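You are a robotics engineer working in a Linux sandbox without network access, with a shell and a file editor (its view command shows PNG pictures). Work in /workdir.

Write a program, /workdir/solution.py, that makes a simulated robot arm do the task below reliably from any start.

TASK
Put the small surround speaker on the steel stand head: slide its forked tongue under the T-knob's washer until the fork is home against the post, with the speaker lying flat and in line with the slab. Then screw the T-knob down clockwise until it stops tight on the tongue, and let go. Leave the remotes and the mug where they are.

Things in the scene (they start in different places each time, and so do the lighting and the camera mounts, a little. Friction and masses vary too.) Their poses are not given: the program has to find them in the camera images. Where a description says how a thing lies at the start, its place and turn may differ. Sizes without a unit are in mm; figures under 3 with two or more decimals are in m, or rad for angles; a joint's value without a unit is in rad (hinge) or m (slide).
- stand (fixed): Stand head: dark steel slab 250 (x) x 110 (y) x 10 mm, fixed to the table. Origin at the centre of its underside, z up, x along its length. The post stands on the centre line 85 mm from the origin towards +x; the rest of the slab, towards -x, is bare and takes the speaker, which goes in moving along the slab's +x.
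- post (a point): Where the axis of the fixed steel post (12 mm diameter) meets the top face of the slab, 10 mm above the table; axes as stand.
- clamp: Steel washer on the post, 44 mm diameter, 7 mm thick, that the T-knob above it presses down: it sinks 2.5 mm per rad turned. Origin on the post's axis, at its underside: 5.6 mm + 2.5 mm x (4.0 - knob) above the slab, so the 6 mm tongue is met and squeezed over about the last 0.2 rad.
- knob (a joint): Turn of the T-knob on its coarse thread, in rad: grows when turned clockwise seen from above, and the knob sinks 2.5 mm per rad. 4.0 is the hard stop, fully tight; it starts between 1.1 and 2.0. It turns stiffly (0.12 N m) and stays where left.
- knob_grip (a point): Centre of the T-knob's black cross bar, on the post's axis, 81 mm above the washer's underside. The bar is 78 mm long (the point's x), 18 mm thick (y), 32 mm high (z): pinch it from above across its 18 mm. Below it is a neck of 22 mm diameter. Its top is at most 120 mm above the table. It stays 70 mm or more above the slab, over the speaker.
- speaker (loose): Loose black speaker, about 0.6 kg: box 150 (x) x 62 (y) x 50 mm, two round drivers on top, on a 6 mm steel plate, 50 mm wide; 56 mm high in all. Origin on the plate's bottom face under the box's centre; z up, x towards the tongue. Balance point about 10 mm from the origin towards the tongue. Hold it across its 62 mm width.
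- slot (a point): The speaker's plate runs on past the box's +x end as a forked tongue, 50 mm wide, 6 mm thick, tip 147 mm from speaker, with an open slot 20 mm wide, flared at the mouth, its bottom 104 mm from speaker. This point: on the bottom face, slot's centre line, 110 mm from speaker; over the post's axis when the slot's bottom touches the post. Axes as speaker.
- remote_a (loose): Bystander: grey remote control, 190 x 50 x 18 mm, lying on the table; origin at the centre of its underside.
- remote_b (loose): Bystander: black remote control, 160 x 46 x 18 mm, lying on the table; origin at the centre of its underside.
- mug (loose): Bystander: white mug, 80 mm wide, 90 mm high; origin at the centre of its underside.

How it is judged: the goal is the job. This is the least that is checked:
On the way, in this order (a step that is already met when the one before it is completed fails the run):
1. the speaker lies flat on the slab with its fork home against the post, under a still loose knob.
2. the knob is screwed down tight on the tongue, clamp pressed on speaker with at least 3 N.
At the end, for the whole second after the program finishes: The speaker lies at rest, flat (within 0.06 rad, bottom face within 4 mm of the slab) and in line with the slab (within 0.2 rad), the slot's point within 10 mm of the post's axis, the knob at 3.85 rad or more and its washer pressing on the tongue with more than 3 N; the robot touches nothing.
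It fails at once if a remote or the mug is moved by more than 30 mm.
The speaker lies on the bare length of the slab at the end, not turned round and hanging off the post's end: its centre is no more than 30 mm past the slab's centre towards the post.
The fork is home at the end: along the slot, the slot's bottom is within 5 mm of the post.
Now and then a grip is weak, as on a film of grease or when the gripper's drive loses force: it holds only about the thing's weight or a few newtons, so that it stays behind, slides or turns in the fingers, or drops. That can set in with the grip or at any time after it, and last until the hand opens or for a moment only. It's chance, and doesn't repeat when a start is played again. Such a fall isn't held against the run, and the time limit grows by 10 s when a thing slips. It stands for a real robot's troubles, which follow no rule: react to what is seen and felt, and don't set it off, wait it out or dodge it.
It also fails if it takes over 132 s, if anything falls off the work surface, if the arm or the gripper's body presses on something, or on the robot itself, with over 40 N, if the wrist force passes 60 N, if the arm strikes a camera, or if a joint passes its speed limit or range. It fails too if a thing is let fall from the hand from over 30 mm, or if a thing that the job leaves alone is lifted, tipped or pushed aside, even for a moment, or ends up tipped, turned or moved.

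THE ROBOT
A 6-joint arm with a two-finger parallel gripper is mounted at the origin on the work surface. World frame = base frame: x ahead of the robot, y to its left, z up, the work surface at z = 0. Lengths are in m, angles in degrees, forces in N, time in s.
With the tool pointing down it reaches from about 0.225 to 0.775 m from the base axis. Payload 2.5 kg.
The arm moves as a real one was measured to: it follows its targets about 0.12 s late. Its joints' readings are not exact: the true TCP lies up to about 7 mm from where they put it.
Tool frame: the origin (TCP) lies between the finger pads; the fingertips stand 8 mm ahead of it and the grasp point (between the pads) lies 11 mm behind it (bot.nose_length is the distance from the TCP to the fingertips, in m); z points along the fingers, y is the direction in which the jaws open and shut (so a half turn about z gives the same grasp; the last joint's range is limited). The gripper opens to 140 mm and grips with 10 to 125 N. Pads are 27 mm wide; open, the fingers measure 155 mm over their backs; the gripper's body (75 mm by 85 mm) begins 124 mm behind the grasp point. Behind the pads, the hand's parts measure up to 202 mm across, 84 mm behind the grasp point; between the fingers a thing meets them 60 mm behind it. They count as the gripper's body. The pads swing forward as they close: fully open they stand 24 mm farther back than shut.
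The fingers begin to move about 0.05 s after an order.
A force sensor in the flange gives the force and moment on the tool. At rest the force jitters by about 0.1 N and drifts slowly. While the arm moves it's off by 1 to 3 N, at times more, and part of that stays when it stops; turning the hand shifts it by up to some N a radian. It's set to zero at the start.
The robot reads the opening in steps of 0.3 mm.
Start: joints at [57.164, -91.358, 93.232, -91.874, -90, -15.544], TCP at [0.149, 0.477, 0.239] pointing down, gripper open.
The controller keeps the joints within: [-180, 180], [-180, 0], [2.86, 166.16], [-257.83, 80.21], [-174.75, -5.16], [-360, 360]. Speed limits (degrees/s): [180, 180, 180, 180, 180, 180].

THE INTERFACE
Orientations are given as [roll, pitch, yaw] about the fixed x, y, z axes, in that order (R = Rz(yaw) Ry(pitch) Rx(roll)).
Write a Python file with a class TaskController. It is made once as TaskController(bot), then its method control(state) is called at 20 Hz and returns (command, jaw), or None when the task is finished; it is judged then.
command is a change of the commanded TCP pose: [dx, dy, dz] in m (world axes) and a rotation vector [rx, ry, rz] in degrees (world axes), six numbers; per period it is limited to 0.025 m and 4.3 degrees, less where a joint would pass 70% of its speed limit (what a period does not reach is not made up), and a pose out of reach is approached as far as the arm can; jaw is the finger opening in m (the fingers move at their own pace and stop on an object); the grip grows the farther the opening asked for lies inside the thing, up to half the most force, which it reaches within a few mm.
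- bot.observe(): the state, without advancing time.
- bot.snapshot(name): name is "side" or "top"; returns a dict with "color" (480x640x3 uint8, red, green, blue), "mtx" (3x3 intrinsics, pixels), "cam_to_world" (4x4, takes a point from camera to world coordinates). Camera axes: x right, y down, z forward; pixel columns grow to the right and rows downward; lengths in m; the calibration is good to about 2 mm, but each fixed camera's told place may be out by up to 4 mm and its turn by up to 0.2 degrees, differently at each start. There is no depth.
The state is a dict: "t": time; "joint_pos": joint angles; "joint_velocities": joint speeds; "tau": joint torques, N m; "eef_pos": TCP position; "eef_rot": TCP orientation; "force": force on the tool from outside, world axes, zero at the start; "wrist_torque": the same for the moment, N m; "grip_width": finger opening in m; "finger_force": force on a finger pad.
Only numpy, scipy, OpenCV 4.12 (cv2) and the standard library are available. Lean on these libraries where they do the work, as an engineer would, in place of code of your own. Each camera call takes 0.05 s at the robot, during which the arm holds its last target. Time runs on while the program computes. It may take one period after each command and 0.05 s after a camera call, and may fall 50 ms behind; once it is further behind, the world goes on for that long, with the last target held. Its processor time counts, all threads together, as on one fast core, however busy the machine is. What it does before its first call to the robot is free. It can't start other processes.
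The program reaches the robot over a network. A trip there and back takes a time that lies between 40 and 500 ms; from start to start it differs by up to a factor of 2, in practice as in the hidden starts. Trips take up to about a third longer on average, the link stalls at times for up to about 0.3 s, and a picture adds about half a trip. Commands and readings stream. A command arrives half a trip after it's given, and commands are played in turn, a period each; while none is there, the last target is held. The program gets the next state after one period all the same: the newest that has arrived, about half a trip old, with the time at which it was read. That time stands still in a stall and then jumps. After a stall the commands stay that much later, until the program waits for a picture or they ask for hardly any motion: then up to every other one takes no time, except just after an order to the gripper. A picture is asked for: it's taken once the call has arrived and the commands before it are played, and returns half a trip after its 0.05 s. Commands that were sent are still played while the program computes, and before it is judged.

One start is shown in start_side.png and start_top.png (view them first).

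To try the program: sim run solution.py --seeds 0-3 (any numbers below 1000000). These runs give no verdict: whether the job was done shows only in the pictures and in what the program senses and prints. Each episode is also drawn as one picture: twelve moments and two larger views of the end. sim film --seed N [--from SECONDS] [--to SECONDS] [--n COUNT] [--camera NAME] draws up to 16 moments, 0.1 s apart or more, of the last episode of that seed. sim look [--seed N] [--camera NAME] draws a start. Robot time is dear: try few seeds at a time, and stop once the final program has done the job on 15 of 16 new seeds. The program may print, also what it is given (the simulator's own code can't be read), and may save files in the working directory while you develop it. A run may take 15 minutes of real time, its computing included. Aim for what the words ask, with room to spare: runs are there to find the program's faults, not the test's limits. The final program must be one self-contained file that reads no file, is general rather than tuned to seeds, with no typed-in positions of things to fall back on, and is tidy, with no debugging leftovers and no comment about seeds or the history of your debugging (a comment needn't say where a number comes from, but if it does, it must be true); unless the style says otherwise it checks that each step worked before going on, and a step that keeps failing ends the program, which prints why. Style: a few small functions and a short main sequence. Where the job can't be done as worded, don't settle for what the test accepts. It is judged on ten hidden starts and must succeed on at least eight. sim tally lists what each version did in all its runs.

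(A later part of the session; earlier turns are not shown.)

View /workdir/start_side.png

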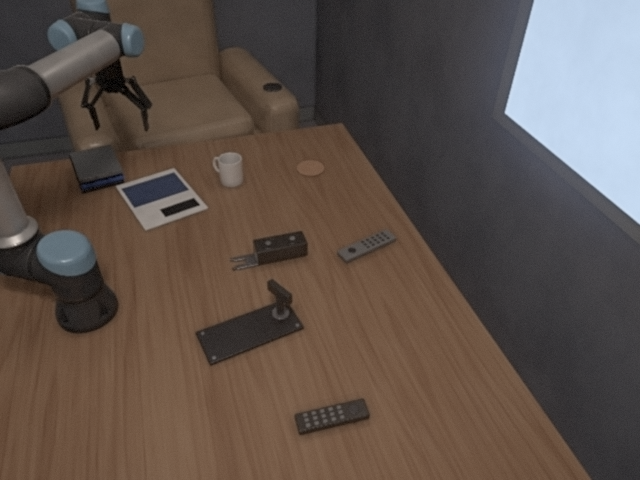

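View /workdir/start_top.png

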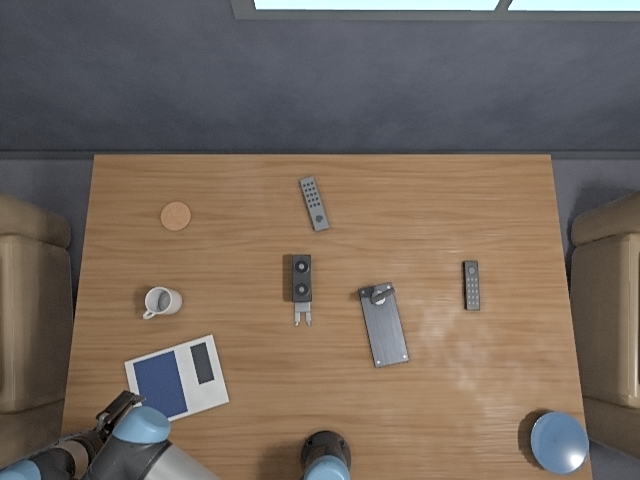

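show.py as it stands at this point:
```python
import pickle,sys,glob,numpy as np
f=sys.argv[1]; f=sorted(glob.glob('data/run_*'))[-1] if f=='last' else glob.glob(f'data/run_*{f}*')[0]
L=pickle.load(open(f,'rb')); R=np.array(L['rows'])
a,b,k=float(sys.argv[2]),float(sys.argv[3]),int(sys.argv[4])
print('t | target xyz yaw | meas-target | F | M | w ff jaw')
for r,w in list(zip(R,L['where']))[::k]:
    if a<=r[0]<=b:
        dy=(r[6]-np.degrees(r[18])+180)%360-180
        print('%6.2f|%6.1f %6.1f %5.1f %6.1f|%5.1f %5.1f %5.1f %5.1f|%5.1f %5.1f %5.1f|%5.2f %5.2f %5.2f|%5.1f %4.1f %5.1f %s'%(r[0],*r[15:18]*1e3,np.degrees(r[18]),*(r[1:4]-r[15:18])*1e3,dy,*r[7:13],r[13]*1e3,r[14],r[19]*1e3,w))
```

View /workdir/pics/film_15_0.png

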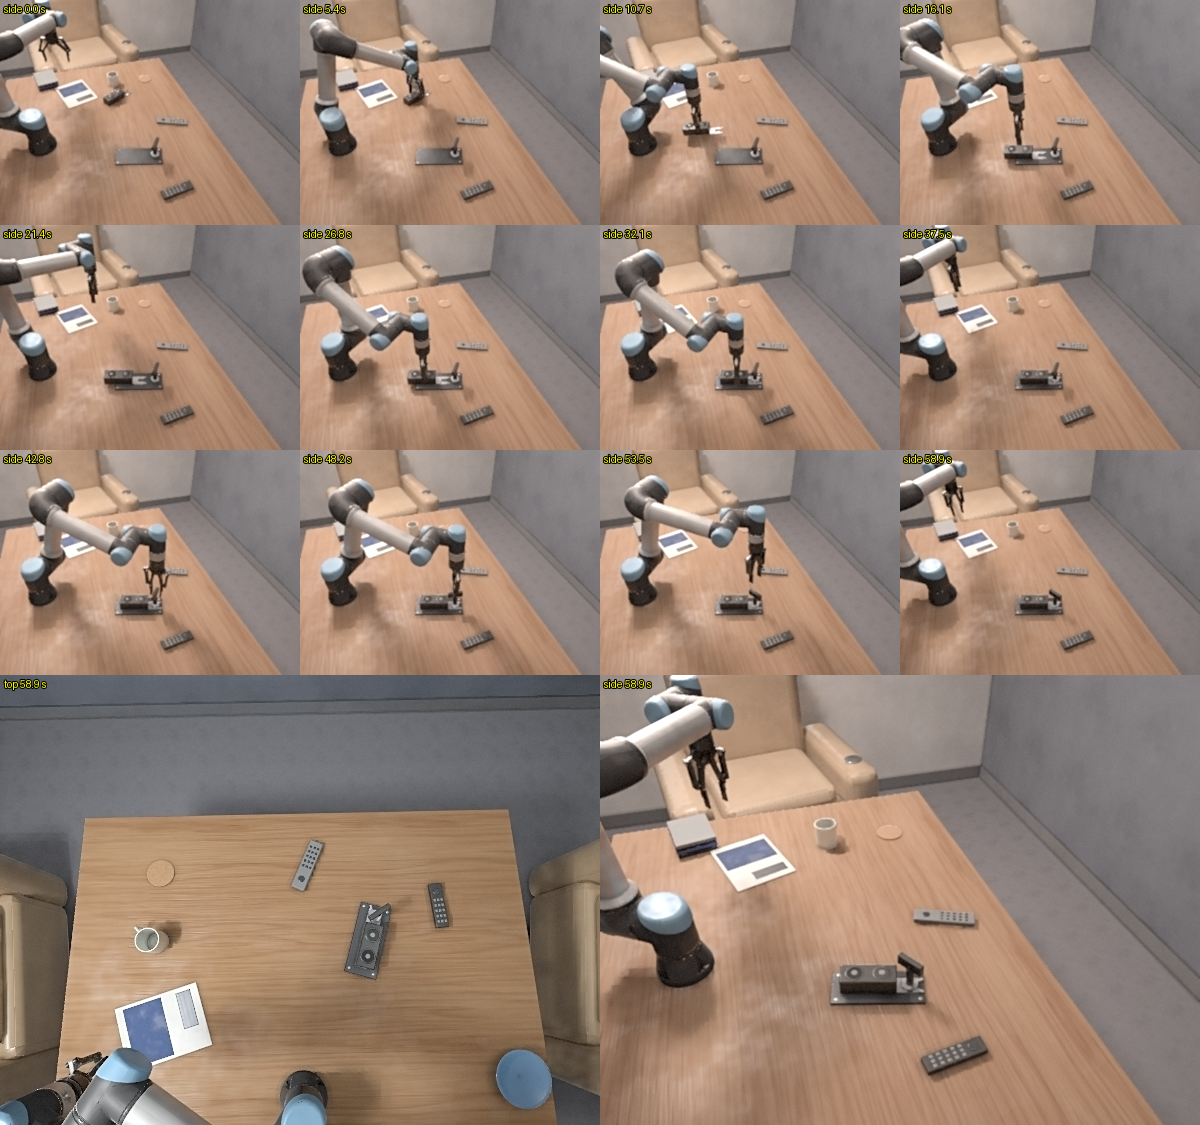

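```bash
cd /workdir; python3 show.py 521.056 4.5 9.5 2 | cut -c1-150; python3 show.py 521.235 6 9 3| cut -c1-150; python3 show.py 521.235 13 19 3| cut -c1-150; sim film --seed 0 --from 5 --to 15 --n 12
```

```text
t | target xyz yaw | meas-target | F | M | w ff jaw
  4.66| 479.9  302.6  24.0   30.2|  0.0   0.0  16.8  -0.0|  5.2  -3.6  -0.7|-0.09 -0.16 -0.04|105.1  0.0 105.0 seat_speaker/put_on_slab/travel/settle/
  4.71| 479.9  302.6  24.0   30.2| -0.1  -0.0  11.3  -0.0|  5.1  -3.6   0.3|-0.09 -0.18 -0.05|105.1  0.0 105.0 seat_speaker/put_on_slab/travel/settle/
  4.85| 479.9  302.6  24.0   30.2| -0.1  -0.0   2.0  -0.0|  5.3  -3.9  -1.0|-0.11 -0.17 -0.04|105.1  0.0 105.0 seat_speaker/put_on_slab/travel/settle/
  4.92| 479.9  302.6  24.0   30.2| -0.1  -0.0   0.5  -0.0|  5.0  -3.0  -0.6|-0.09 -0.18 -0.04|105.1  0.0 105.0 seat_speaker/put_on_slab/travel/settle/
  4.98| 479.9  302.6  24.0   30.2| -0.1  -0.0   0.1  -0.0|  5.0  -2.8  -0.7|-0.10 -0.16 -0.04|105.1  0.0  61.0 seat_speaker/put_on_slab/grip/wait/step
  5.15| 479.9  302.6  24.0   30.2| -0.0   0.0   0.0   0.0|  4.6  -3.0  -0.4|-0.10 -0.17 -0.04|105.1  0.0  61.0 seat_speaker/put_on_slab/grip/wait/step
  5.27| 479.9  302.6  24.0   30.2|  0.0   0.0   0.0  -0.0|  5.0  -3.2  -0.2|-0.10 -0.16 -0.04|105.1  0.0  61.0 seat_speaker/put_on_slab/grip/wait/step
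  5.31| 479.9  302.6  24.0   30.2| -0.0   0.0  -0.0  -0.0|  4.7  -3.1  -0.5|-0.10 -0.16 -0.04|105.1  0.0  61.0 seat_speaker/put_on_slab/grip/wait/step
  5.47| 479.9  302.6  24.0   30.2|  0.0   0.0   0.0  -0.0|  4.8  -3.0  -0.5|-0.10 -0.17 -0.04| 93.1  0.0  61.0 seat_speaker/put_on_slab/grip/wait/step
  5.57| 479.9  302.6  24.0   30.2|  0.0   0.0   0.0  -0.0|  4.7  -3.4  -0.5|-0.10 -0.17 -0.04| 68.1  0.0  61.0 seat_speaker/put_on_slab/grip/wait/step
  5.64| 479.9  302.6  24.0   30.2|  0.2   0.1   0.3   0.0|  4.5  -2.9   3.1|-0.00  0.01 -0.03| 61.5 15.3  61.0 seat_speaker/put_on_slab/grip/wait/step
  5.73| 479.9  302.6  24.0   30.2|  0.2   0.1   0.3  -0.0|  4.7  -3.0   3.6|-0.04 -0.07 -0.02| 61.5 15.4  61.0 seat_speaker/put_on_slab/grip/wait/step
  5.85| 479.9  302.6  24.0   30.2|  0.2   0.1   0.3  -0.0|  4.6  -3.0   3.1|-0.04 -0.07 -0.03| 61.5 15.4  48.0 seat_speaker/put_on_slab/wait/step
  5.96| 479.9  302.6  24.0   30.2|  0.2   0.1   0.3  -0.0|  4.4  -2.6   2.7|-0.04 -0.07 -0.03| 61.5 15.4  48.0 seat_speaker/put_on_slab/wait/step
  6.08| 479.9  302.6  26.3   30.2|  0.2   0.1  -2.0  -0.0|  4.5  -3.1   3.4|-0.04 -0.07 -0.02| 61.5 15.4  48.0 seat_speaker/put_on_slab/move_z/follow/
  6.14| 479.9  302.6  31.6   30.2|  0.2   0.1  -7.4   0.0|  4.6  -2.9   3.2|-0.05 -0.07 -0.02| 61.5 15.4  48.0 seat_speaker/put_on_slab/move_z/follow/
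  6.24| 479.9  302.6  39.3   30.2|  0.4   0.2 -14.6   0.0|  3.3  -3.3   4.7|-0.06  0.33 -0.01| 60.2 64.4  48.0 seat_speaker/put_on_slab/move_z/follow/
  6.36| 479.9  302.6  46.9   30.2|  0.4   0.2 -22.3  -0.0|  3.7  -3.7   7.0|-0.18  0.28 -0.03| 60.2 64.6  48.0 seat_speaker/put_on_slab/move_z/follow/
  6.44| 479.9  302.6  54.5   30.2|  0.3   0.2 -29.9  -0.0|  6.2  -2.2  -1.0| 0.15 -0.60 -0.05| 60.2 63.9  48.0 seat_speaker/put_on_slab/move_z/follow/
  6.56| 479.9  302.6  61.4   30.2| -0.6  -0.2 -35.2  -0.0|  4.0  -3.9  -8.3|-0.09 -0.15 -0.04| 60.2 63.6  48.0 seat_speaker/put_on_slab/move_z/follow/
  6.61| 479.9  302.6  65.2   30.2| -0.6  -0.2 -36.8  -0.0|  4.9  -2.9  -8.2|-0.08 -0.20 -0.04| 60.2 63.6  48.0 seat_speaker/put_on_slab/move_z/follow/
  6.71| 479.9  302.6  66.0   30.2| -0.5  -0.2 -31.1  -0.0|  5.8  -2.5  -7.3|-0.06 -0.22 -0.05| 60.2 63.5  48.0 seat_speaker/put_on_slab/settle/wait/st
  6.87| 479.9  302.6  66.0   30.2| -0.4  -0.1 -19.2  -0.0|  4.7  -2.3  -6.8|-0.05 -0.18 -0.04| 60.2 63.5  48.0 seat_speaker/put_on_slab/settle/wait/st
  6.97| 479.9  302.6  66.0   30.2| -0.4  -0.1 -11.7  -0.0|  4.5  -3.4  -7.0|-0.09 -0.19 -0.04| 60.2 63.5  48.0 seat_speaker/put_on_slab/settle/wait/st
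  7.05| 479.9  302.6  66.0   30.2| -0.3  -0.1  -6.2  -0.0|  5.0  -3.8  -6.3|-0.09 -0.19 -0.03| 60.2 63.5  48.0 seat_speaker/put_on_slab/settle/wait/st
  7.17| 479.9  302.6  66.0   30.2| -0.3  -0.1  -1.6  -0.0|  4.8  -2.4  -6.4|-0.07 -0.21 -0.04| 60.2 63.5  48.0 seat_speaker/put_on_slab/settle/wait/st
  7.27| 479.9  302.6  66.0   30.2| -0.4  -0.1  -0.7   0.0|  5.0  -2.4  -7.3|-0.07 -0.22 -0.05| 60.2 63.5  48.0 seat_speaker/put_on_slab/settle/wait/st
  7.36| 478.6  302.4  66.0   30.0|  0.9   0.0  -0.6   0.2|  5.6  -3.0  -7.6|-0.07 -0.22 -0.05| 60.2 63.5  48.0 seat_speaker/put_on_slab/carry/follow/s
  7.46| 472.0  301.7  66.0   29.2|  7.5   0.7  -0.6   0.9|  5.3  -2.9  -7.2|-0.08 -0.21 -0.04| 60.2 63.5  48.0 seat_speaker/put_on_slab/carry/follow/s
  7.56| 460.1  300.3  66.0   27.8| 19.4   2.1  -0.6   2.4|  5.7  -3.1  -7.4|-0.09 -0.21 -0.05| 59.9 63.5  48.0 seat_speaker/put_on_slab/carry/follow/s
  7.67| 444.3  297.8  66.0   25.8| 35.2   4.6  -0.6   4.3|  5.7  -2.8  -7.9|-0.08 -0.21 -0.05| 59.9 63.5  48.0 seat_speaker/put_on_slab/carry/follow/s
  7.72| 428.6  294.6  66.0   23.7| 50.8   7.9  -0.6   6.4|  6.0  -2.7  -7.4|-0.08 -0.21 -0.04| 59.7 63.5  48.0 seat_speaker/put_on_slab/carry/follow/s
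  7.87| 413.2  290.5  66.0   21.6| 65.2  11.9  -0.6   8.4|  6.8  -2.9  -6.8|-0.07 -0.41 -0.05| 59.7 64.6  48.0 seat_speaker/put_on_slab/carry/follow/s
  7.97| 398.0  285.5  66.0   19.3| 75.4  16.2  -0.6  10.1|  6.1  -3.3  -6.7|-0.08 -0.40 -0.04| 59.7 64.6  48.0 seat_speaker/put_on_slab/carry/follow/s
  8.06| 383.2  279.5  66.0   17.0| 81.2  21.2  -0.6  11.4|  7.1  -2.7  -7.5|-0.05 -0.45 -0.05| 59.7 64.6  48.0 seat_speaker/put_on_slab/carry/follow/s
  8.16| 368.9  272.4  66.0   14.5| 81.6  26.2  -0.5  12.1|  5.5  -3.7  -7.2|-0.08 -0.27 -0.06| 59.7 64.6  48.0 seat_speaker/put_on_slab/carry/follow/s
  8.27| 355.3  264.1  66.0   11.9| 78.5  31.4  -0.5  12.5|  6.0  -3.3  -7.1|-0.08 -0.21 -0.06| 59.7 64.6  48.0 seat_speaker/put_on_slab/carry/follow/s
  8.38| 342.6  254.3  66.0    9.3| 74.4  37.1  -0.4  12.9|  5.3  -4.9  -7.4|-0.09 -0.20 -0.05| 59.7 64.6  48.0 seat_speaker/put_on_slab/carry/follow/s
  8.47| 331.0  243.4  66.0    6.6| 72.0  43.7  -0.4  13.6|  5.7  -4.6  -7.1|-0.12 -0.23 -0.06| 59.7 64.6  48.0 seat_speaker/put_on_slab/carry/follow/s
  8.53| 320.7  231.2  66.0    3.8| 73.6  52.7  -0.4  15.0|  5.7  -3.6  -7.7|-0.12 -0.22 -0.06| 59.7 64.6  48.0 seat_speaker/put_on_slab/carry/follow/s
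  8.60| 312.0  217.8  66.0    1.1| 71.2  61.6  -0.3  15.9|  6.8  -5.7  -7.7|-0.13 -0.21 -0.06| 59.7 64.6  48.0 seat_speaker/put_on_slab/carry/follow/s
  8.75| 304.7  203.5  66.0   -1.7| 57.3  64.6  -0.3  14.9|  7.5  -4.3  -7.1|-0.10 -0.20 -0.07| 59.7 64.6  48.0 seat_speaker/put_on_slab/carry/follow/s
  8.88| 299.1  188.6  66.0   -4.3| 46.6  68.1  -0.3  14.3|  6.1  -5.4  -8.4|-0.13 -0.20 -0.07| 59.7 64.6  48.0 seat_speaker/put_on_slab/carry/follow/s
  8.97| 295.0  173.1  66.0   -6.9| 39.8  73.8  -0.3  14.4|  5.9  -7.3  -5.9|-0.16 -0.19 -0.08| 59.7 64.6  48.0 seat_speaker/put_on_slab/carry/follow/s
  9.06| 292.3  157.4  66.0   -9.3| 32.7  78.8  -0.3  14.4|  5.1  -6.5  -6.6|-0.15 -0.16 -0.08| 59.7 64.6  48.0 seat_speaker/put_on_slab/carry/follow/s
  9.13| 290.7  141.5  66.0  -11.7| 27.1  85.1  -0.2  14.7|  6.8  -6.5  -6.2|-0.16 -0.18 -0.08| 59.7 64.6  48.0 seat_speaker/put_on_slab/carry/follow/s
  9.23| 290.2  125.5  66.0  -13.9| 19.3  87.5  -0.2  14.2|  6.1  -6.6  -7.5|-0.19 -0.17 -0.08| 59.7 64.6  48.0 seat_speaker/put_on_slab/carry/follow/s
  9.34| 290.7  109.6  66.0  -16.0| 11.6  87.8  -0.2  13.3|  7.9  -6.8  -7.2|-0.21 -0.21 -0.10| 59.7 64.6  48.0 seat_speaker/put_on_slab/carry/follow/s
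  9.41| 292.1   93.6  66.0  -16.8|  6.8  93.7  -0.2  12.3|  5.6  -7.9  -5.6|-0.25 -0.15 -0.08| 59.7 64.6  48.0 seat_speaker/put_on_slab/carry/follow/s
t | target xyz yaw | meas-target | F | M | w ff jaw
  6.03| 583.1 -189.9  24.0   48.2|  0.1  -0.0  48.1   0.0| -1.8  -1.6   1.6| 0.02 -0.00  0.01|105.1  0.0 105.0 seat_speaker/put_on_slab/travel/settle/
  6.18| 583.1 -189.9  24.0   48.2|  0.1  -0.1  26.6  -0.0| -2.2  -0.7   0.2| 0.00  0.01  0.01|105.1  0.0 105.0 seat_speaker/put_on_slab/travel/settle/
  6.33| 583.1 -189.9  24.0   48.2| -0.1   0.0   9.0  -0.0| -2.7  -0.2  -0.9| 0.02  0.01  0.01|105.1  0.0 105.0 seat_speaker/put_on_slab/travel/settle/
  6.49| 583.1 -189.9  24.0   48.2| -0.2   0.1   0.9  -0.0| -1.4  -0.9  -0.7| 0.01  0.01 -0.00|105.1  0.0 105.0 seat_speaker/put_on_slab/travel/settle/
  6.62| 583.1 -189.9  24.0   48.2| -0.0   0.0   0.1  -0.0| -1.4  -0.5   0.2| 0.01  0.01  0.01|105.1  0.0 105.0 seat_speaker/put_on_slab/travel/settle/
  6.78| 583.1 -189.9  24.0   48.2| -0.0  -0.0   0.0  -0.0| -1.1  -0.4   0.5| 0.02  0.00  0.01|105.1  0.0  61.0 seat_speaker/put_on_slab/grip/wait/step
  6.90| 583.1 -189.9  24.0   48.2| -0.0   0.0  -0.0   0.0| -1.4  -0.4   0.3| 0.01  0.00 -0.00|105.1  0.0  61.0 seat_speaker/put_on_slab/grip/wait/step
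  7.03| 583.1 -189.9  24.0   48.2|  0.0   0.0   0.0   0.0| -1.0  -0.3   0.2| 0.02 -0.00  0.00|105.1  0.0  61.0 seat_speaker/put_on_slab/grip/wait/step
  7.22| 583.1 -189.9  24.0   48.2|  0.0   0.0   0.0   0.0| -1.0  -0.6   0.3| 0.02 -0.01  0.00|104.0  0.0  61.0 seat_speaker/put_on_slab/grip/wait/step
  7.38| 583.1 -189.9  24.0   48.2|  0.5  -0.5   0.5  -0.0|  1.4  -2.2   3.2|-0.39 -0.66  0.01| 66.0  0.6  61.0 seat_speaker/put_on_slab/grip/wait/step
  7.53| 583.1 -189.9  24.0   48.2|  0.3  -0.2   0.5   0.0| -2.6  -0.9   5.7| 0.11  0.30  0.11| 61.7 16.0  61.0 seat_speaker/put_on_slab/grip/wait/step
  7.68| 583.1 -189.9  24.0   48.2|  0.3  -0.2   0.5   0.0| -2.6  -1.2   6.4| 0.10  0.30  0.11| 61.7 16.0  48.0 seat_speaker/put_on_slab/wait/step
  7.81| 583.1 -189.9  24.8   48.2|  0.3  -0.2  -0.3   0.0| -2.3  -0.8   6.0| 0.10  0.29  0.11| 61.7 16.0  48.0 seat_speaker/put_on_slab/move_z/follow/
  7.98| 583.1 -189.9  31.6   48.2|  0.3  -0.2  -7.1   0.0| -2.7  -1.2   6.2| 0.10  0.29  0.11| 61.7 16.0  48.0 seat_speaker/put_on_slab/move_z/follow/
  8.10| 583.1 -189.9  43.1   48.2|  0.4  -0.3 -18.3   0.0| -2.3  -1.2  14.4| 0.17  0.60  0.00| 60.2 64.4  48.0 seat_speaker/put_on_slab/move_z/follow/
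  8.25| 583.1 -189.9  54.5   48.2|  0.4  -0.3 -29.7   0.0| -3.1  -0.7  10.2| 0.33  0.65  0.04| 60.2 64.0  48.0 seat_speaker/put_on_slab/move_z/follow/
  8.41| 583.1 -189.9  63.7   48.2| -0.5   0.2 -38.0  -0.0| -2.1  -0.2  -6.8| 0.06  0.06  0.01| 60.2 63.4  48.0 seat_speaker/put_on_slab/move_z/follow/
  8.57| 583.1 -189.9  66.0   48.2| -0.5   0.3 -31.2  -0.0| -1.8  -0.9  -7.1| 0.01  0.01  0.00| 60.2 63.4  48.0 seat_speaker/put_on_slab/settle/wait/st
  8.73| 583.1 -189.9  66.0   48.2| -0.4   0.2 -19.3   0.0| -1.3  -0.7  -7.1| 0.01  0.02  0.01| 60.2 63.4  48.0 seat_speaker/put_on_slab/settle/wait/st
  8.86| 583.1 -189.9  66.0   48.2| -0.4   0.2 -11.1   0.0| -2.4  -1.1  -5.7| 0.03  0.02  0.01| 60.2 63.4  48.0 seat_speaker/put_on_slab/settle/wait/st
t | target xyz yaw | meas-target | F | M | w ff jaw
 13.02| 389.0  145.5  66.0 -137.8|-32.5 -109.3  -0.3  32.9| -8.0   8.2  -5.7| 0.03  0.08 -0.18| 60.2 63.5  48.0 seat_speaker/put_on_slab/carry/follow/
 13.24| 397.9  167.6  66.0 -143.7|-33.7 -96.8  -0.3  27.7| -4.6  10.4  -6.2| 0.07  0.05 -0.19| 60.2 63.5  48.0 seat_speaker/put_on_slab/carry/follow/s
 13.38| 407.4  189.5  66.0 -149.4|-37.0 -97.0  -0.3  26.8| -5.9  10.8  -6.6| 0.06  0.06 -0.18| 60.2 63.5  48.0 seat_speaker/put_on_slab/carry/follow/s
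 13.50| 417.3  211.2  66.0 -154.9|-41.4 -101.1  -0.3  27.1| -5.8  10.6  -5.7| 0.07  0.06 -0.20| 60.2 63.5  48.0 seat_speaker/put_on_slab/carry/follow/
 13.57| 427.6  232.7  66.0 -160.2|-48.3 -112.5  -0.3  29.6| -4.9   9.6  -5.5| 0.07  0.05 -0.18| 60.2 63.5  48.0 seat_speaker/put_on_slab/carry/follow/
 13.81| 434.7  246.9  66.0 -163.7|-41.8 -90.9  -0.3  23.1| -3.0   9.7  -6.2| 0.06  0.05 -0.19| 60.2 63.5  48.0 seat_speaker/put_on_slab/carry/follow/s
 13.94| 436.5  250.5  66.0 -164.5|-35.4 -74.9  -0.3  18.7| -3.4  10.8  -6.3| 0.07  0.05 -0.19| 60.2 63.5  48.0 seat_speaker/put_on_slab/settle/wait/st
 14.12| 436.5  250.5  66.0 -164.5|-23.6 -48.3  -0.4  11.9| -2.6  10.8  -6.1| 0.07  0.05 -0.19| 60.2 63.5  48.0 seat_speaker/put_on_slab/settle/wait/st
 14.25| 436.5  250.5  66.0 -164.5|-15.1 -30.3  -0.4   7.3| -2.5   9.3  -4.0| 0.07  0.04 -0.17| 60.2 63.5  48.0 seat_speaker/put_on_slab/settle/wait/st
 14.41| 436.5  250.5  66.0 -164.5| -5.6 -10.7  -0.4   2.6| -1.3  12.1  -5.8| 0.23 -0.06 -0.18| 60.2 63.5  48.0 seat_speaker/put_on_slab/settle/wait/st
 14.59| 436.5  250.5  66.0 -164.5| -0.8  -1.0  -0.5   0.3| -0.7  11.4  -6.4| 0.17 -0.03 -0.19| 60.2 63.5  48.0 seat_speaker/put_on_slab/settle/wait/st
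 14.68| 436.5  250.5  66.0 -164.5| -0.6  -0.3  -0.5   0.1| -0.9  10.8  -6.5| 0.09  0.01 -0.18| 60.2 63.5  48.0 seat_speaker/put_on_slab/settle/wait/st
 14.88| 436.5  250.5  66.0 -164.5| -0.5  -0.1  -0.5   0.0| -1.0  10.6  -6.1| 0.06  0.01 -0.18| 60.2 63.5  61.0 seat_speaker/put_on_slab/set_down/wait/
 15.00| 436.5  250.5  64.8 -164.5| -0.4  -0.2   0.7   0.0| -1.1  10.5  -6.1| 0.06  0.02 -0.18| 60.2 63.5  61.0 seat_speaker/put_on_slab/set_down/move_
 15.15| 436.5  250.5  61.1 -164.5| -0.4  -0.2   4.4  -0.0| -1.3  10.5  -6.3| 0.06  0.02 -0.18| 60.2 63.5  61.0 seat_speaker/put_on_slab/set_down/move_
 15.31| 436.5  250.5  57.4 -164.5| -0.5  -0.1   8.1   0.0| -1.0  10.8  -6.1| 0.07  0.02 -0.17| 61.2 25.9  61.0 seat_speaker/put_on_slab/set_down/move_
 15.47| 436.5  250.5  53.7 -164.5| -0.4  -0.1  11.6   0.0| -1.3  10.4  -5.9| 0.06  0.02 -0.18| 61.2 25.8  61.0 seat_speaker/put_on_slab/set_down/move_
 15.63| 436.5  250.5  50.0 -164.5| -0.4  -0.1  13.1  -0.0| -1.8  10.0  -6.6| 0.06  0.02 -0.17| 61.2 25.8  61.0 seat_speaker/put_on_slab/set_down/move_
 15.77| 436.5  250.5  46.4 -164.5| -0.5  -0.1  14.0  -0.0| -1.4  11.3  -6.4| 0.06  0.02 -0.18| 61.2 25.8  61.0 seat_speaker/put_on_slab/set_down/move_
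 15.92| 436.5  250.5  42.7 -164.5| -0.5  -0.1  14.3  -0.0| -1.6  11.1  -6.2| 0.06  0.02 -0.18| 61.2 25.8  61.0 seat_speaker/put_on_slab/set_down/move_
 16.07| 436.5  250.5  39.4 -164.5| -0.5  -0.2  14.3  -0.0| -2.0   9.9  -5.8| 0.05  0.06 -0.16| 61.2 25.8  61.0 seat_speaker/put_on_slab/set_down/move_
 16.23| 436.5  250.5  38.8 -164.5| -0.4  -0.1  12.0  -0.0| -1.8  10.5  -5.5| 0.06  0.04 -0.17| 61.2 25.8  61.0 seat_speaker/put_on_slab/set_down/move_
 16.33| 436.5  250.5  38.2 -164.5| -0.5  -0.1  10.2  -0.0| -1.2  10.5  -5.5| 0.06  0.03 -0.17| 61.2 25.8  61.0 seat_speaker/put_on_slab/set_down/move_
 16.50| 436.5  250.5  37.6 -164.5| -0.5  -0.1   6.7   0.0| -1.5  10.3  -6.0| 0.06  0.02 -0.17| 61.2 25.8  61.0 seat_speaker/put_on_slab/set_down/move_
 16.68| 436.5  250.5  37.0 -164.5| -0.5  -0.2   2.9   0.0| -1.7  10.5  -5.4| 0.06  0.03 -0.17| 61.2 25.8  61.0 seat_speaker/put_on_slab/set_down/move_
 16.83| 436.5  250.5  36.4 -164.5| -0.5  -0.1   2.0   0.0| -1.7  10.3  -6.1| 0.07  0.03 -0.17| 61.2 25.8  61.0 seat_speaker/put_on_slab/set_down/move_
 16.98| 436.5  250.5  35.9 -164.5| -0.5  -0.1   1.9   0.0| -1.9  10.1  -5.4| 0.06  0.04 -0.16| 61.2 25.8  61.0 seat_speaker/put_on_slab/set_down/move_
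 17.13| 436.5  250.5  35.3 -164.5| -0.5  -0.1   1.9   0.0| -2.1  10.5  -5.4| 0.06  0.03 -0.18| 61.2 25.8  61.0 seat_speaker/put_on_slab/set_down/move_
 17.28| 436.5  250.5  34.7 -164.5| -0.5  -0.1   1.9   0.0| -1.3  10.7  -5.3| 0.07  0.03 -0.18| 61.2 25.8  61.0 seat_speaker/put_on_slab/set_down/move_
 17.43| 436.5  250.5  34.1 -164.5| -0.5  -0.1   1.9   0.0| -1.5  10.5  -6.0| 0.06  0.03 -0.17| 61.2 25.8  61.0 seat_speaker/put_on_slab/set_down/move_
 17.57| 436.5  250.5  33.5 -164.5| -0.4  -0.1   2.0   0.0| -1.9  10.4  -3.0|-0.01  0.21 -0.16| 61.2 26.1  61.0 seat_speaker/put_on_slab/set_down/move_
 17.70| 436.5  250.5  32.9 -164.5| -0.2  -0.1   2.4   0.0| -3.0  10.0   2.7|-0.13  0.82 -0.13| 61.2 26.6  61.0 seat_speaker/put_on_slab/set_down/move_
 17.87| 436.5  250.5  33.6 -164.5|  0.1   0.0   1.7   0.0| -4.6   9.5  11.9|-0.19  1.51 -0.11| 61.2 27.2  61.0 seat_speaker/put_on_slab/set_down/move_
 18.03| 436.5  250.5  35.3 -164.5|  0.5   0.2  -0.2   0.0| -7.3   8.2  20.2|-0.30  2.16 -0.04| 61.2 27.7  61.0 seat_speaker/put_on_slab/set_down/move_
 18.18| 436.5  250.5  35.3 -164.5|  0.8   0.3  -0.4   0.0| -8.9   7.2  27.3|-0.45  2.67 -0.06| 61.2 28.2  95.0 seat_speaker/open/wait/step
 18.32| 436.5  250.5  35.3 -164.5|  1.1   0.3  -0.5   0.0| -9.6   6.7  33.3|-0.52  2.86 -0.07| 61.2 28.5  95.0 seat_speaker/open/wait/step
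 18.37| 436.5  250.5  35.3 -164.5|  1.2   0.4  -0.5   0.0| -9.9   6.7  33.8|-0.63  2.98 -0.08| 61.2 28.6  95.0 seat_speaker/open/wait/step
 18.52| 436.5  250.5  35.3 -164.5|  0.9   0.3  -0.3   0.0|  1.0  11.3   6.1| 0.49 -0.58 -0.22| 61.2 26.1  95.0 seat_speaker/open/wait/step
 18.76| 436.5  250.5  39.9 -164.5|  0.0   0.0  -4.7   0.0| -1.1   9.8   0.3| 0.06  0.01 -0.16| 94.4  0.0  95.0 seat_speaker/_l2/look/travel/move_z/fol
 18.93| 436.5  250.5  58.7 -164.5|  0.0   0.0 -23.4   0.0| -1.2  10.2   0.5| 0.06  0.01 -0.17| 95.1  0.0  95.0 seat_speaker/_l2/look/travel/move_z/fol
picture: /workdir/pics/part_0_0.png
```

View /workdir/pics/part_0_0.png

```bash
cd /workdir; python3 show.py 521.056 6.3 8.3 1 | cut -c1-120;python3 show.py 521.056 13.7 15 1 | cut -c1-120; sim tally
```

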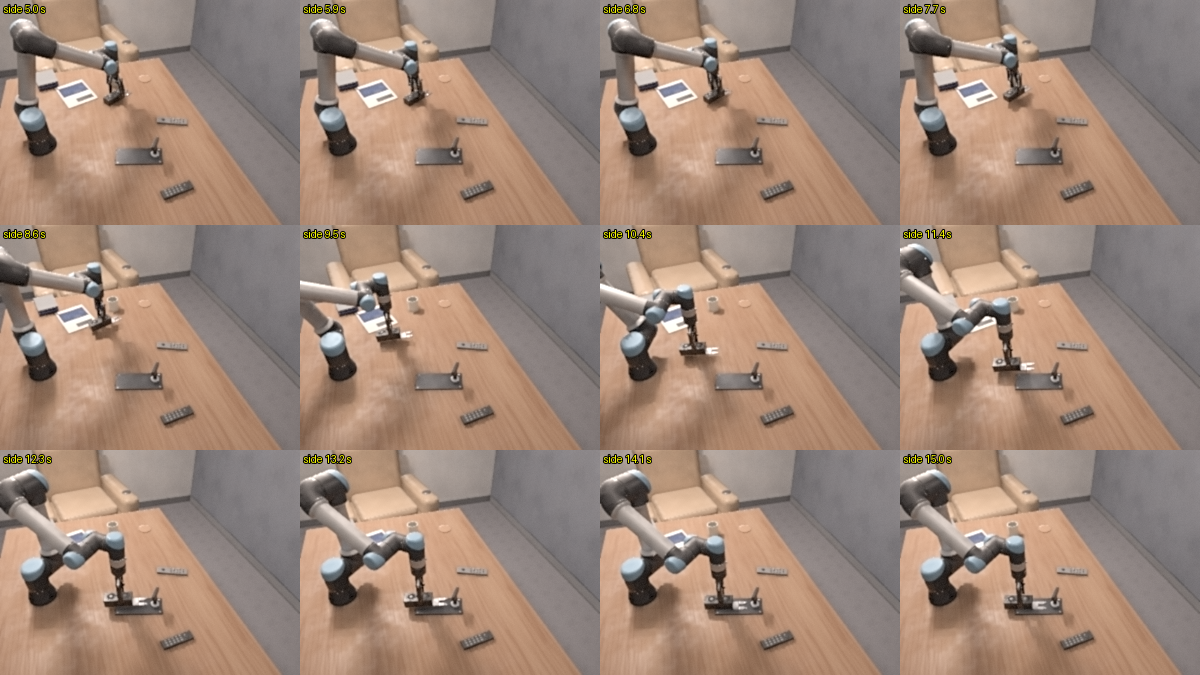

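```text
t | target xyz yaw | meas-target | F | M | w ff jaw
  6.31| 479.9  302.6  43.1   30.2|  0.4   0.2 -18.5   0.0|  3.5  -3.7   7.0|-0.18  0.28 -0.02| 60.2 64.6  48.0 seat_spea
  6.36| 479.9  302.6  46.9   30.2|  0.4   0.2 -22.3  -0.0|  3.7  -3.7   7.0|-0.18  0.28 -0.03| 60.2 64.6  48.0 seat_spea
  6.39| 479.9  302.6  50.7   30.2|  0.4   0.2 -26.1   0.0|  4.0  -3.9   6.6|-0.14  0.17 -0.03| 60.2 64.6  48.0 seat_spea
  6.44| 479.9  302.6  54.5   30.2|  0.3   0.2 -29.9  -0.0|  6.2  -2.2  -1.0| 0.15 -0.60 -0.05| 60.2 63.9  48.0 seat_spea
  6.51| 479.9  302.6  58.4   30.2| -0.4  -0.1 -33.4  -0.0|  3.8  -3.6  -8.0|-0.11 -0.11 -0.04| 60.2 63.6  48.0 seat_spea
  6.56| 479.9  302.6  61.4   30.2| -0.6  -0.2 -35.2  -0.0|  4.0  -3.9  -8.3|-0.09 -0.15 -0.04| 60.2 63.6  48.0 seat_spea
  6.60| 479.9  302.6  63.7   30.2| -0.6  -0.2 -35.7  -0.0|  4.9  -3.6  -7.7|-0.08 -0.20 -0.04| 60.2 63.6  48.0 seat_spea
  6.61| 479.9  302.6  65.2   30.2| -0.6  -0.2 -36.8  -0.0|  4.9  -2.9  -8.2|-0.08 -0.20 -0.04| 60.2 63.6  48.0 seat_spea
  6.66| 479.9  302.6  66.0   30.2| -0.6  -0.2 -34.6  -0.0|  5.9  -2.4  -7.5|-0.06 -0.20 -0.04| 60.2 63.5  48.0 seat_spea
  6.71| 479.9  302.6  66.0   30.2| -0.5  -0.2 -31.1  -0.0|  5.8  -2.5  -7.3|-0.06 -0.22 -0.05| 60.2 63.5  48.0 seat_spea
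  6.83| 479.9  302.6  66.0   30.2| -0.5  -0.2 -22.4  -0.0|  5.7  -3.1  -7.3|-0.08 -0.20 -0.04| 60.2 63.5  48.0 seat_spea
  6.87| 479.9  302.6  66.0   30.2| -0.4  -0.1 -19.2  -0.0|  4.7  -2.3  -6.8|-0.05 -0.18 -0.04| 60.2 63.5  48.0 seat_spea
  6.92| 479.9  302.6  66.0   30.2| -0.5  -0.1 -15.5   0.0|  4.2  -2.9  -6.4|-0.06 -0.20 -0.04| 60.2 63.5  48.0 seat_spea
  6.97| 479.9  302.6  66.0   30.2| -0.4  -0.1 -11.7  -0.0|  4.5  -3.4  -7.0|-0.09 -0.19 -0.04| 60.2 63.5  48.0 seat_spea
  7.00| 479.9  302.6  66.0   30.2| -0.4  -0.1  -9.3  -0.0|  4.7  -2.7  -7.1|-0.09 -0.19 -0.03| 60.2 63.5  48.0 seat_spea
  7.05| 479.9  302.6  66.0   30.2| -0.3  -0.1  -6.2  -0.0|  5.0  -3.8  -6.3|-0.09 -0.19 -0.03| 60.2 63.5  48.0 seat_spea
  7.12| 479.9  302.6  66.0   30.2| -0.3  -0.1  -2.9   0.0|  4.6  -2.7  -5.9|-0.05 -0.20 -0.04| 60.2 63.5  48.0 seat_spea
  7.17| 479.9  302.6  66.0   30.2| -0.3  -0.1  -1.6  -0.0|  4.8  -2.4  -6.4|-0.07 -0.21 -0.04| 60.2 63.5  48.0 seat_spea
  7.22| 479.9  302.6  66.0   30.2| -0.3  -0.1  -1.0  -0.0|  5.1  -2.4  -6.9|-0.06 -0.21 -0.04| 60.2 63.5  48.0 seat_spea
  7.27| 479.9  302.6  66.0   30.2| -0.4  -0.1  -0.7   0.0|  5.0  -2.4  -7.3|-0.07 -0.22 -0.05| 60.2 63.5  48.0 seat_spea
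  7.32| 479.9  302.6  66.0   30.2| -0.4  -0.1  -0.6  -0.0|  5.4  -2.9  -7.4|-0.08 -0.22 -0.04| 60.2 63.5  48.0 seat_spea
  7.36| 478.6  302.4  66.0   30.0|  0.9   0.0  -0.6   0.2|  5.6  -3.0  -7.6|-0.07 -0.22 -0.05| 60.2 63.5  48.0 seat_spea
  7.41| 475.9  302.1  66.0   29.7|  3.5   0.3  -0.6   0.5|  4.9  -3.0  -7.2|-0.09 -0.12 -0.05| 60.2 63.6  48.0 seat_spea
  7.46| 472.0  301.7  66.0   29.2|  7.5   0.7  -0.6   0.9|  5.3  -2.9  -7.2|-0.08 -0.21 -0.04| 60.2 63.5  48.0 seat_spea
  7.51| 466.7  301.1  66.0   28.6| 12.8   1.3  -0.6   1.6|  5.3  -2.6  -7.6|-0.09 -0.21 -0.04| 59.9 63.5  48.0 seat_spea
  7.56| 460.1  300.3  66.0   27.8| 19.4   2.1  -0.6   2.4|  5.7  -3.1  -7.4|-0.09 -0.21 -0.05| 59.9 63.5  48.0 seat_spea
  7.62| 452.2  299.1  66.0   26.8| 27.3   3.3  -0.6   3.4|  5.5  -2.8  -7.2|-0.09 -0.21 -0.04| 59.9 63.5  48.0 seat_spea
  7.67| 444.3  297.8  66.0   25.8| 35.2   4.6  -0.6   4.3|  5.7  -2.8  -7.9|-0.08 -0.21 -0.05| 59.9 63.5  48.0 seat_spea
  7.68| 436.4  296.2  66.0   24.8| 43.0   6.2  -0.6   5.4|  5.5  -3.0  -7.4|-0.08 -0.21 -0.05| 59.9 63.5  48.0 seat_spea
  7.72| 428.6  294.6  66.0   23.7| 50.8   7.9  -0.6   6.4|  6.0  -2.7  -7.4|-0.08 -0.21 -0.04| 59.7 63.5  48.0 seat_spea
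  7.77| 420.9  292.6  66.0   22.7| 58.6   9.8  -0.6   7.5|  5.8  -2.9  -7.5|-0.09 -0.21 -0.05| 59.7 63.5  48.0 seat_spea
  7.87| 413.2  290.5  66.0   21.6| 65.2  11.9  -0.6   8.4|  6.8  -2.9  -6.8|-0.07 -0.41 -0.05| 59.7 64.6  48.0 seat_spea
  7.92| 405.5  288.2  66.0   20.5| 70.9  14.0  -0.7   9.3|  6.6  -1.5  -6.7|-0.07 -0.42 -0.04| 59.7 64.6  48.0 seat_spea
  7.97| 398.0  285.5  66.0   19.3| 75.4  16.2  -0.6  10.1|  6.1  -3.3  -6.7|-0.08 -0.40 -0.04| 59.7 64.6  48.0 seat_spea
  8.02| 390.5  282.7  66.0   18.2| 78.6  18.5  -0.6  10.7|  6.4  -3.6  -6.8|-0.06 -0.42 -0.04| 59.7 64.6  48.0 seat_spea
  8.06| 383.2  279.5  66.0   17.0| 81.2  21.2  -0.6  11.4|  7.1  -2.7  -7.5|-0.05 -0.45 -0.05| 59.7 64.6  48.0 seat_spea
  8.11| 376.0  276.1  66.0   15.7| 81.8  23.6  -0.6  11.8|  6.4  -3.3  -6.4|-0.06 -0.34 -0.05| 59.7 64.6  48.0 seat_spea
  8.16| 368.9  272.4  66.0   14.5| 81.6  26.2  -0.5  12.1|  5.5  -3.7  -7.2|-0.08 -0.27 -0.06| 59.7 64.6  48.0 seat_spea
  8.22| 362.0  268.4  66.0   13.2| 79.5  28.7  -0.5  12.3|  4.8  -2.9  -6.4|-0.07 -0.21 -0.05| 59.7 64.6  48.0 seat_spea
  8.27| 355.3  264.1  66.0   11.9| 78.5  31.4  -0.5  12.5|  6.0  -3.3  -7.1|-0.08 -0.21 -0.06| 59.7 64.6  48.0 seat_spea
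t | target xyz yaw | meas-target | F | M | w ff jaw
 13.77| 405.1 -207.6  38.9  -16.8| -0.4   0.3   9.9  -0.0|  7.0  -9.9  -6.5|-0.33 -0.26 -0.11| 61.2 22.0  61.0 seat_spea
 13.81| 405.1 -207.6  38.8  -16.8| -0.4   0.4   9.0  -0.0|  6.4  -9.9  -6.4|-0.31 -0.26 -0.11| 61.2 22.0  61.0 seat_spea
 13.84| 405.1 -207.6  38.6  -16.8| -0.4   0.4   8.4  -0.0|  6.6 -10.1  -6.6|-0.32 -0.25 -0.11| 61.2 22.0  61.0 seat_spea
 13.89| 405.1 -207.6  38.4  -16.8| -0.4   0.4   7.4  -0.0|  6.6  -9.1  -6.5|-0.29 -0.24 -0.10| 61.2 22.0  61.0 seat_spea
 13.95| 405.1 -207.6  38.2  -16.8| -0.2   0.3   6.3  -0.0|  5.5  -8.3   6.2| 0.36 -0.02 -0.13| 61.2 23.0  61.0 seat_spea
 14.00| 405.1 -207.6  38.5  -16.8|  0.3  -0.0   5.2  -0.0|  8.7  -8.3   9.7| 0.21 -0.61 -0.14| 61.2 23.1  61.0 seat_spea
 14.05| 405.1 -207.6  39.1  -16.8|  0.6  -0.3   3.8   0.0|  8.6  -9.3  10.2|-0.15 -0.73 -0.12| 61.2 23.2  61.0 seat_spea
 14.10| 405.1 -207.6  40.1  -16.8|  0.7  -0.5   1.8   0.0|  8.9 -10.0  11.6|-0.30 -0.81 -0.11| 61.2 23.3  61.0 seat_spea
 14.15| 405.1 -207.6  41.0  -16.8|  0.9  -0.6   0.2  -0.0|  0.7  -4.1  34.1| 2.01  1.60 -0.11| 61.2 24.9  61.0 seat_spea
 14.20| 405.1 -207.6  41.9  -16.8|  1.0  -0.8  -0.8   0.0| -0.3  -3.1  39.4| 2.31  2.02 -0.05| 61.2 25.1  61.0 seat_spea
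 14.25| 405.1 -207.6  42.8  -16.8|  1.2  -0.9  -1.8   0.0| -2.1  -2.4  44.3| 2.62  2.43 -0.03| 61.2 25.5  61.0 seat_spea
 14.32| 405.1 -207.6  43.4  -16.8|  1.3  -1.1  -2.5   0.0| -1.0  -3.3  44.0| 2.23  2.13 -0.05| 61.2 25.4  61.0 seat_spea
 14.38| 405.1 -207.6  43.8  -16.8|  1.4  -1.1  -2.9   0.0| -2.7  -2.2  47.6| 2.61  2.51 -0.03| 61.2 25.7  61.0 seat_spea
 14.43| 405.1 -207.6  43.8  -16.8|  1.5  -1.2  -2.9   0.0| -2.5  -2.3  48.2| 2.65  2.55 -0.04| 61.2 25.8  95.0 seat_spea
 14.47| 405.1 -207.6  43.8  -16.8|  1.4  -1.2  -2.8   0.0| -0.4  -4.0  42.7| 2.04  1.90 -0.05| 61.2 25.3  95.0 seat_spea
 14.53| 405.1 -207.6  43.8  -16.8|  1.4  -1.1  -2.7   0.0|  4.3  -7.7  29.0| 0.65  0.37 -0.05| 61.2 24.1  95.0 seat_spea
 14.57| 405.1 -207.6  43.8  -16.8|  1.3  -1.1  -2.6   0.0|  9.8 -12.1  12.1|-0.96 -1.19 -0.09| 61.2 22.7  95.0 seat_spea
 14.62| 405.1 -207.6  43.8  -16.8|  0.9  -0.8  -2.5   0.0|  8.1 -11.8   3.0|-0.97 -0.68 -0.08| 61.2 22.1  95.0 seat_spea
 14.65| 405.1 -207.6  43.8  -16.8|  0.6  -0.6  -2.4   0.0|  7.4 -11.0  -1.2|-0.81 -0.54 -0.09| 61.2 21.7  95.0 seat_spea
 14.69| 405.1 -207.6  43.8  -16.8|  0.1  -0.1  -2.3  -0.0|  6.6  -9.5  -6.6|-0.39 -0.40 -0.11| 61.2 21.3  95.0 seat_spea
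 14.74| 405.1 -207.6  43.8  -16.8| -0.2   0.3  -1.8  -0.0|  6.6  -9.9  -7.5|-0.32 -0.26 -0.11| 61.2 21.2  95.0 seat_spea
 14.82| 405.1 -207.6  43.8  -16.8| -0.3   0.4  -1.0  -0.0|  6.3  -8.4  -3.4| 0.07 -0.12 -0.12| 62.0  3.4  95.0 seat_spea
 14.88| 405.1 -207.6  43.8  -16.8| -0.1   0.1  -0.4  -0.0|  6.9 -10.3  -0.2|-0.35 -0.24 -0.11| 73.2  0.0  95.0 seat_spea
 14.92| 405.1 -207.6  43.8  -16.8|  0.0   0.0  -0.1  -0.0|  7.1 -10.4  -0.4|-0.33 -0.23 -0.11| 83.6  0.0  95.0 seat_spea
 14.97| 405.1 -207.6  45.2  -16.8|  0.0  -0.0  -1.5  -0.0|  6.8 -10.1  -0.1|-0.33 -0.23 -0.11| 94.1  0.0  95.0 seat_spea
version 1, capture.py: 12 runs, on seeds 0-11; peak wrist force 0 N, highest fall 0 mm, largest shift of a thing to be left alone 0 mm
version 2, exp.py: 1 runs, on seeds 2; peak wrist force 22 N, highest fall 0 mm, largest shift of a thing to be left alone 0 mm
version 3, dbg.py: 2 runs, on seeds 0-1; peak wrist force 49 N, highest fall 0 mm, largest shift of a thing to be left alone 0 mm
The program as it stands hasn't run.
```

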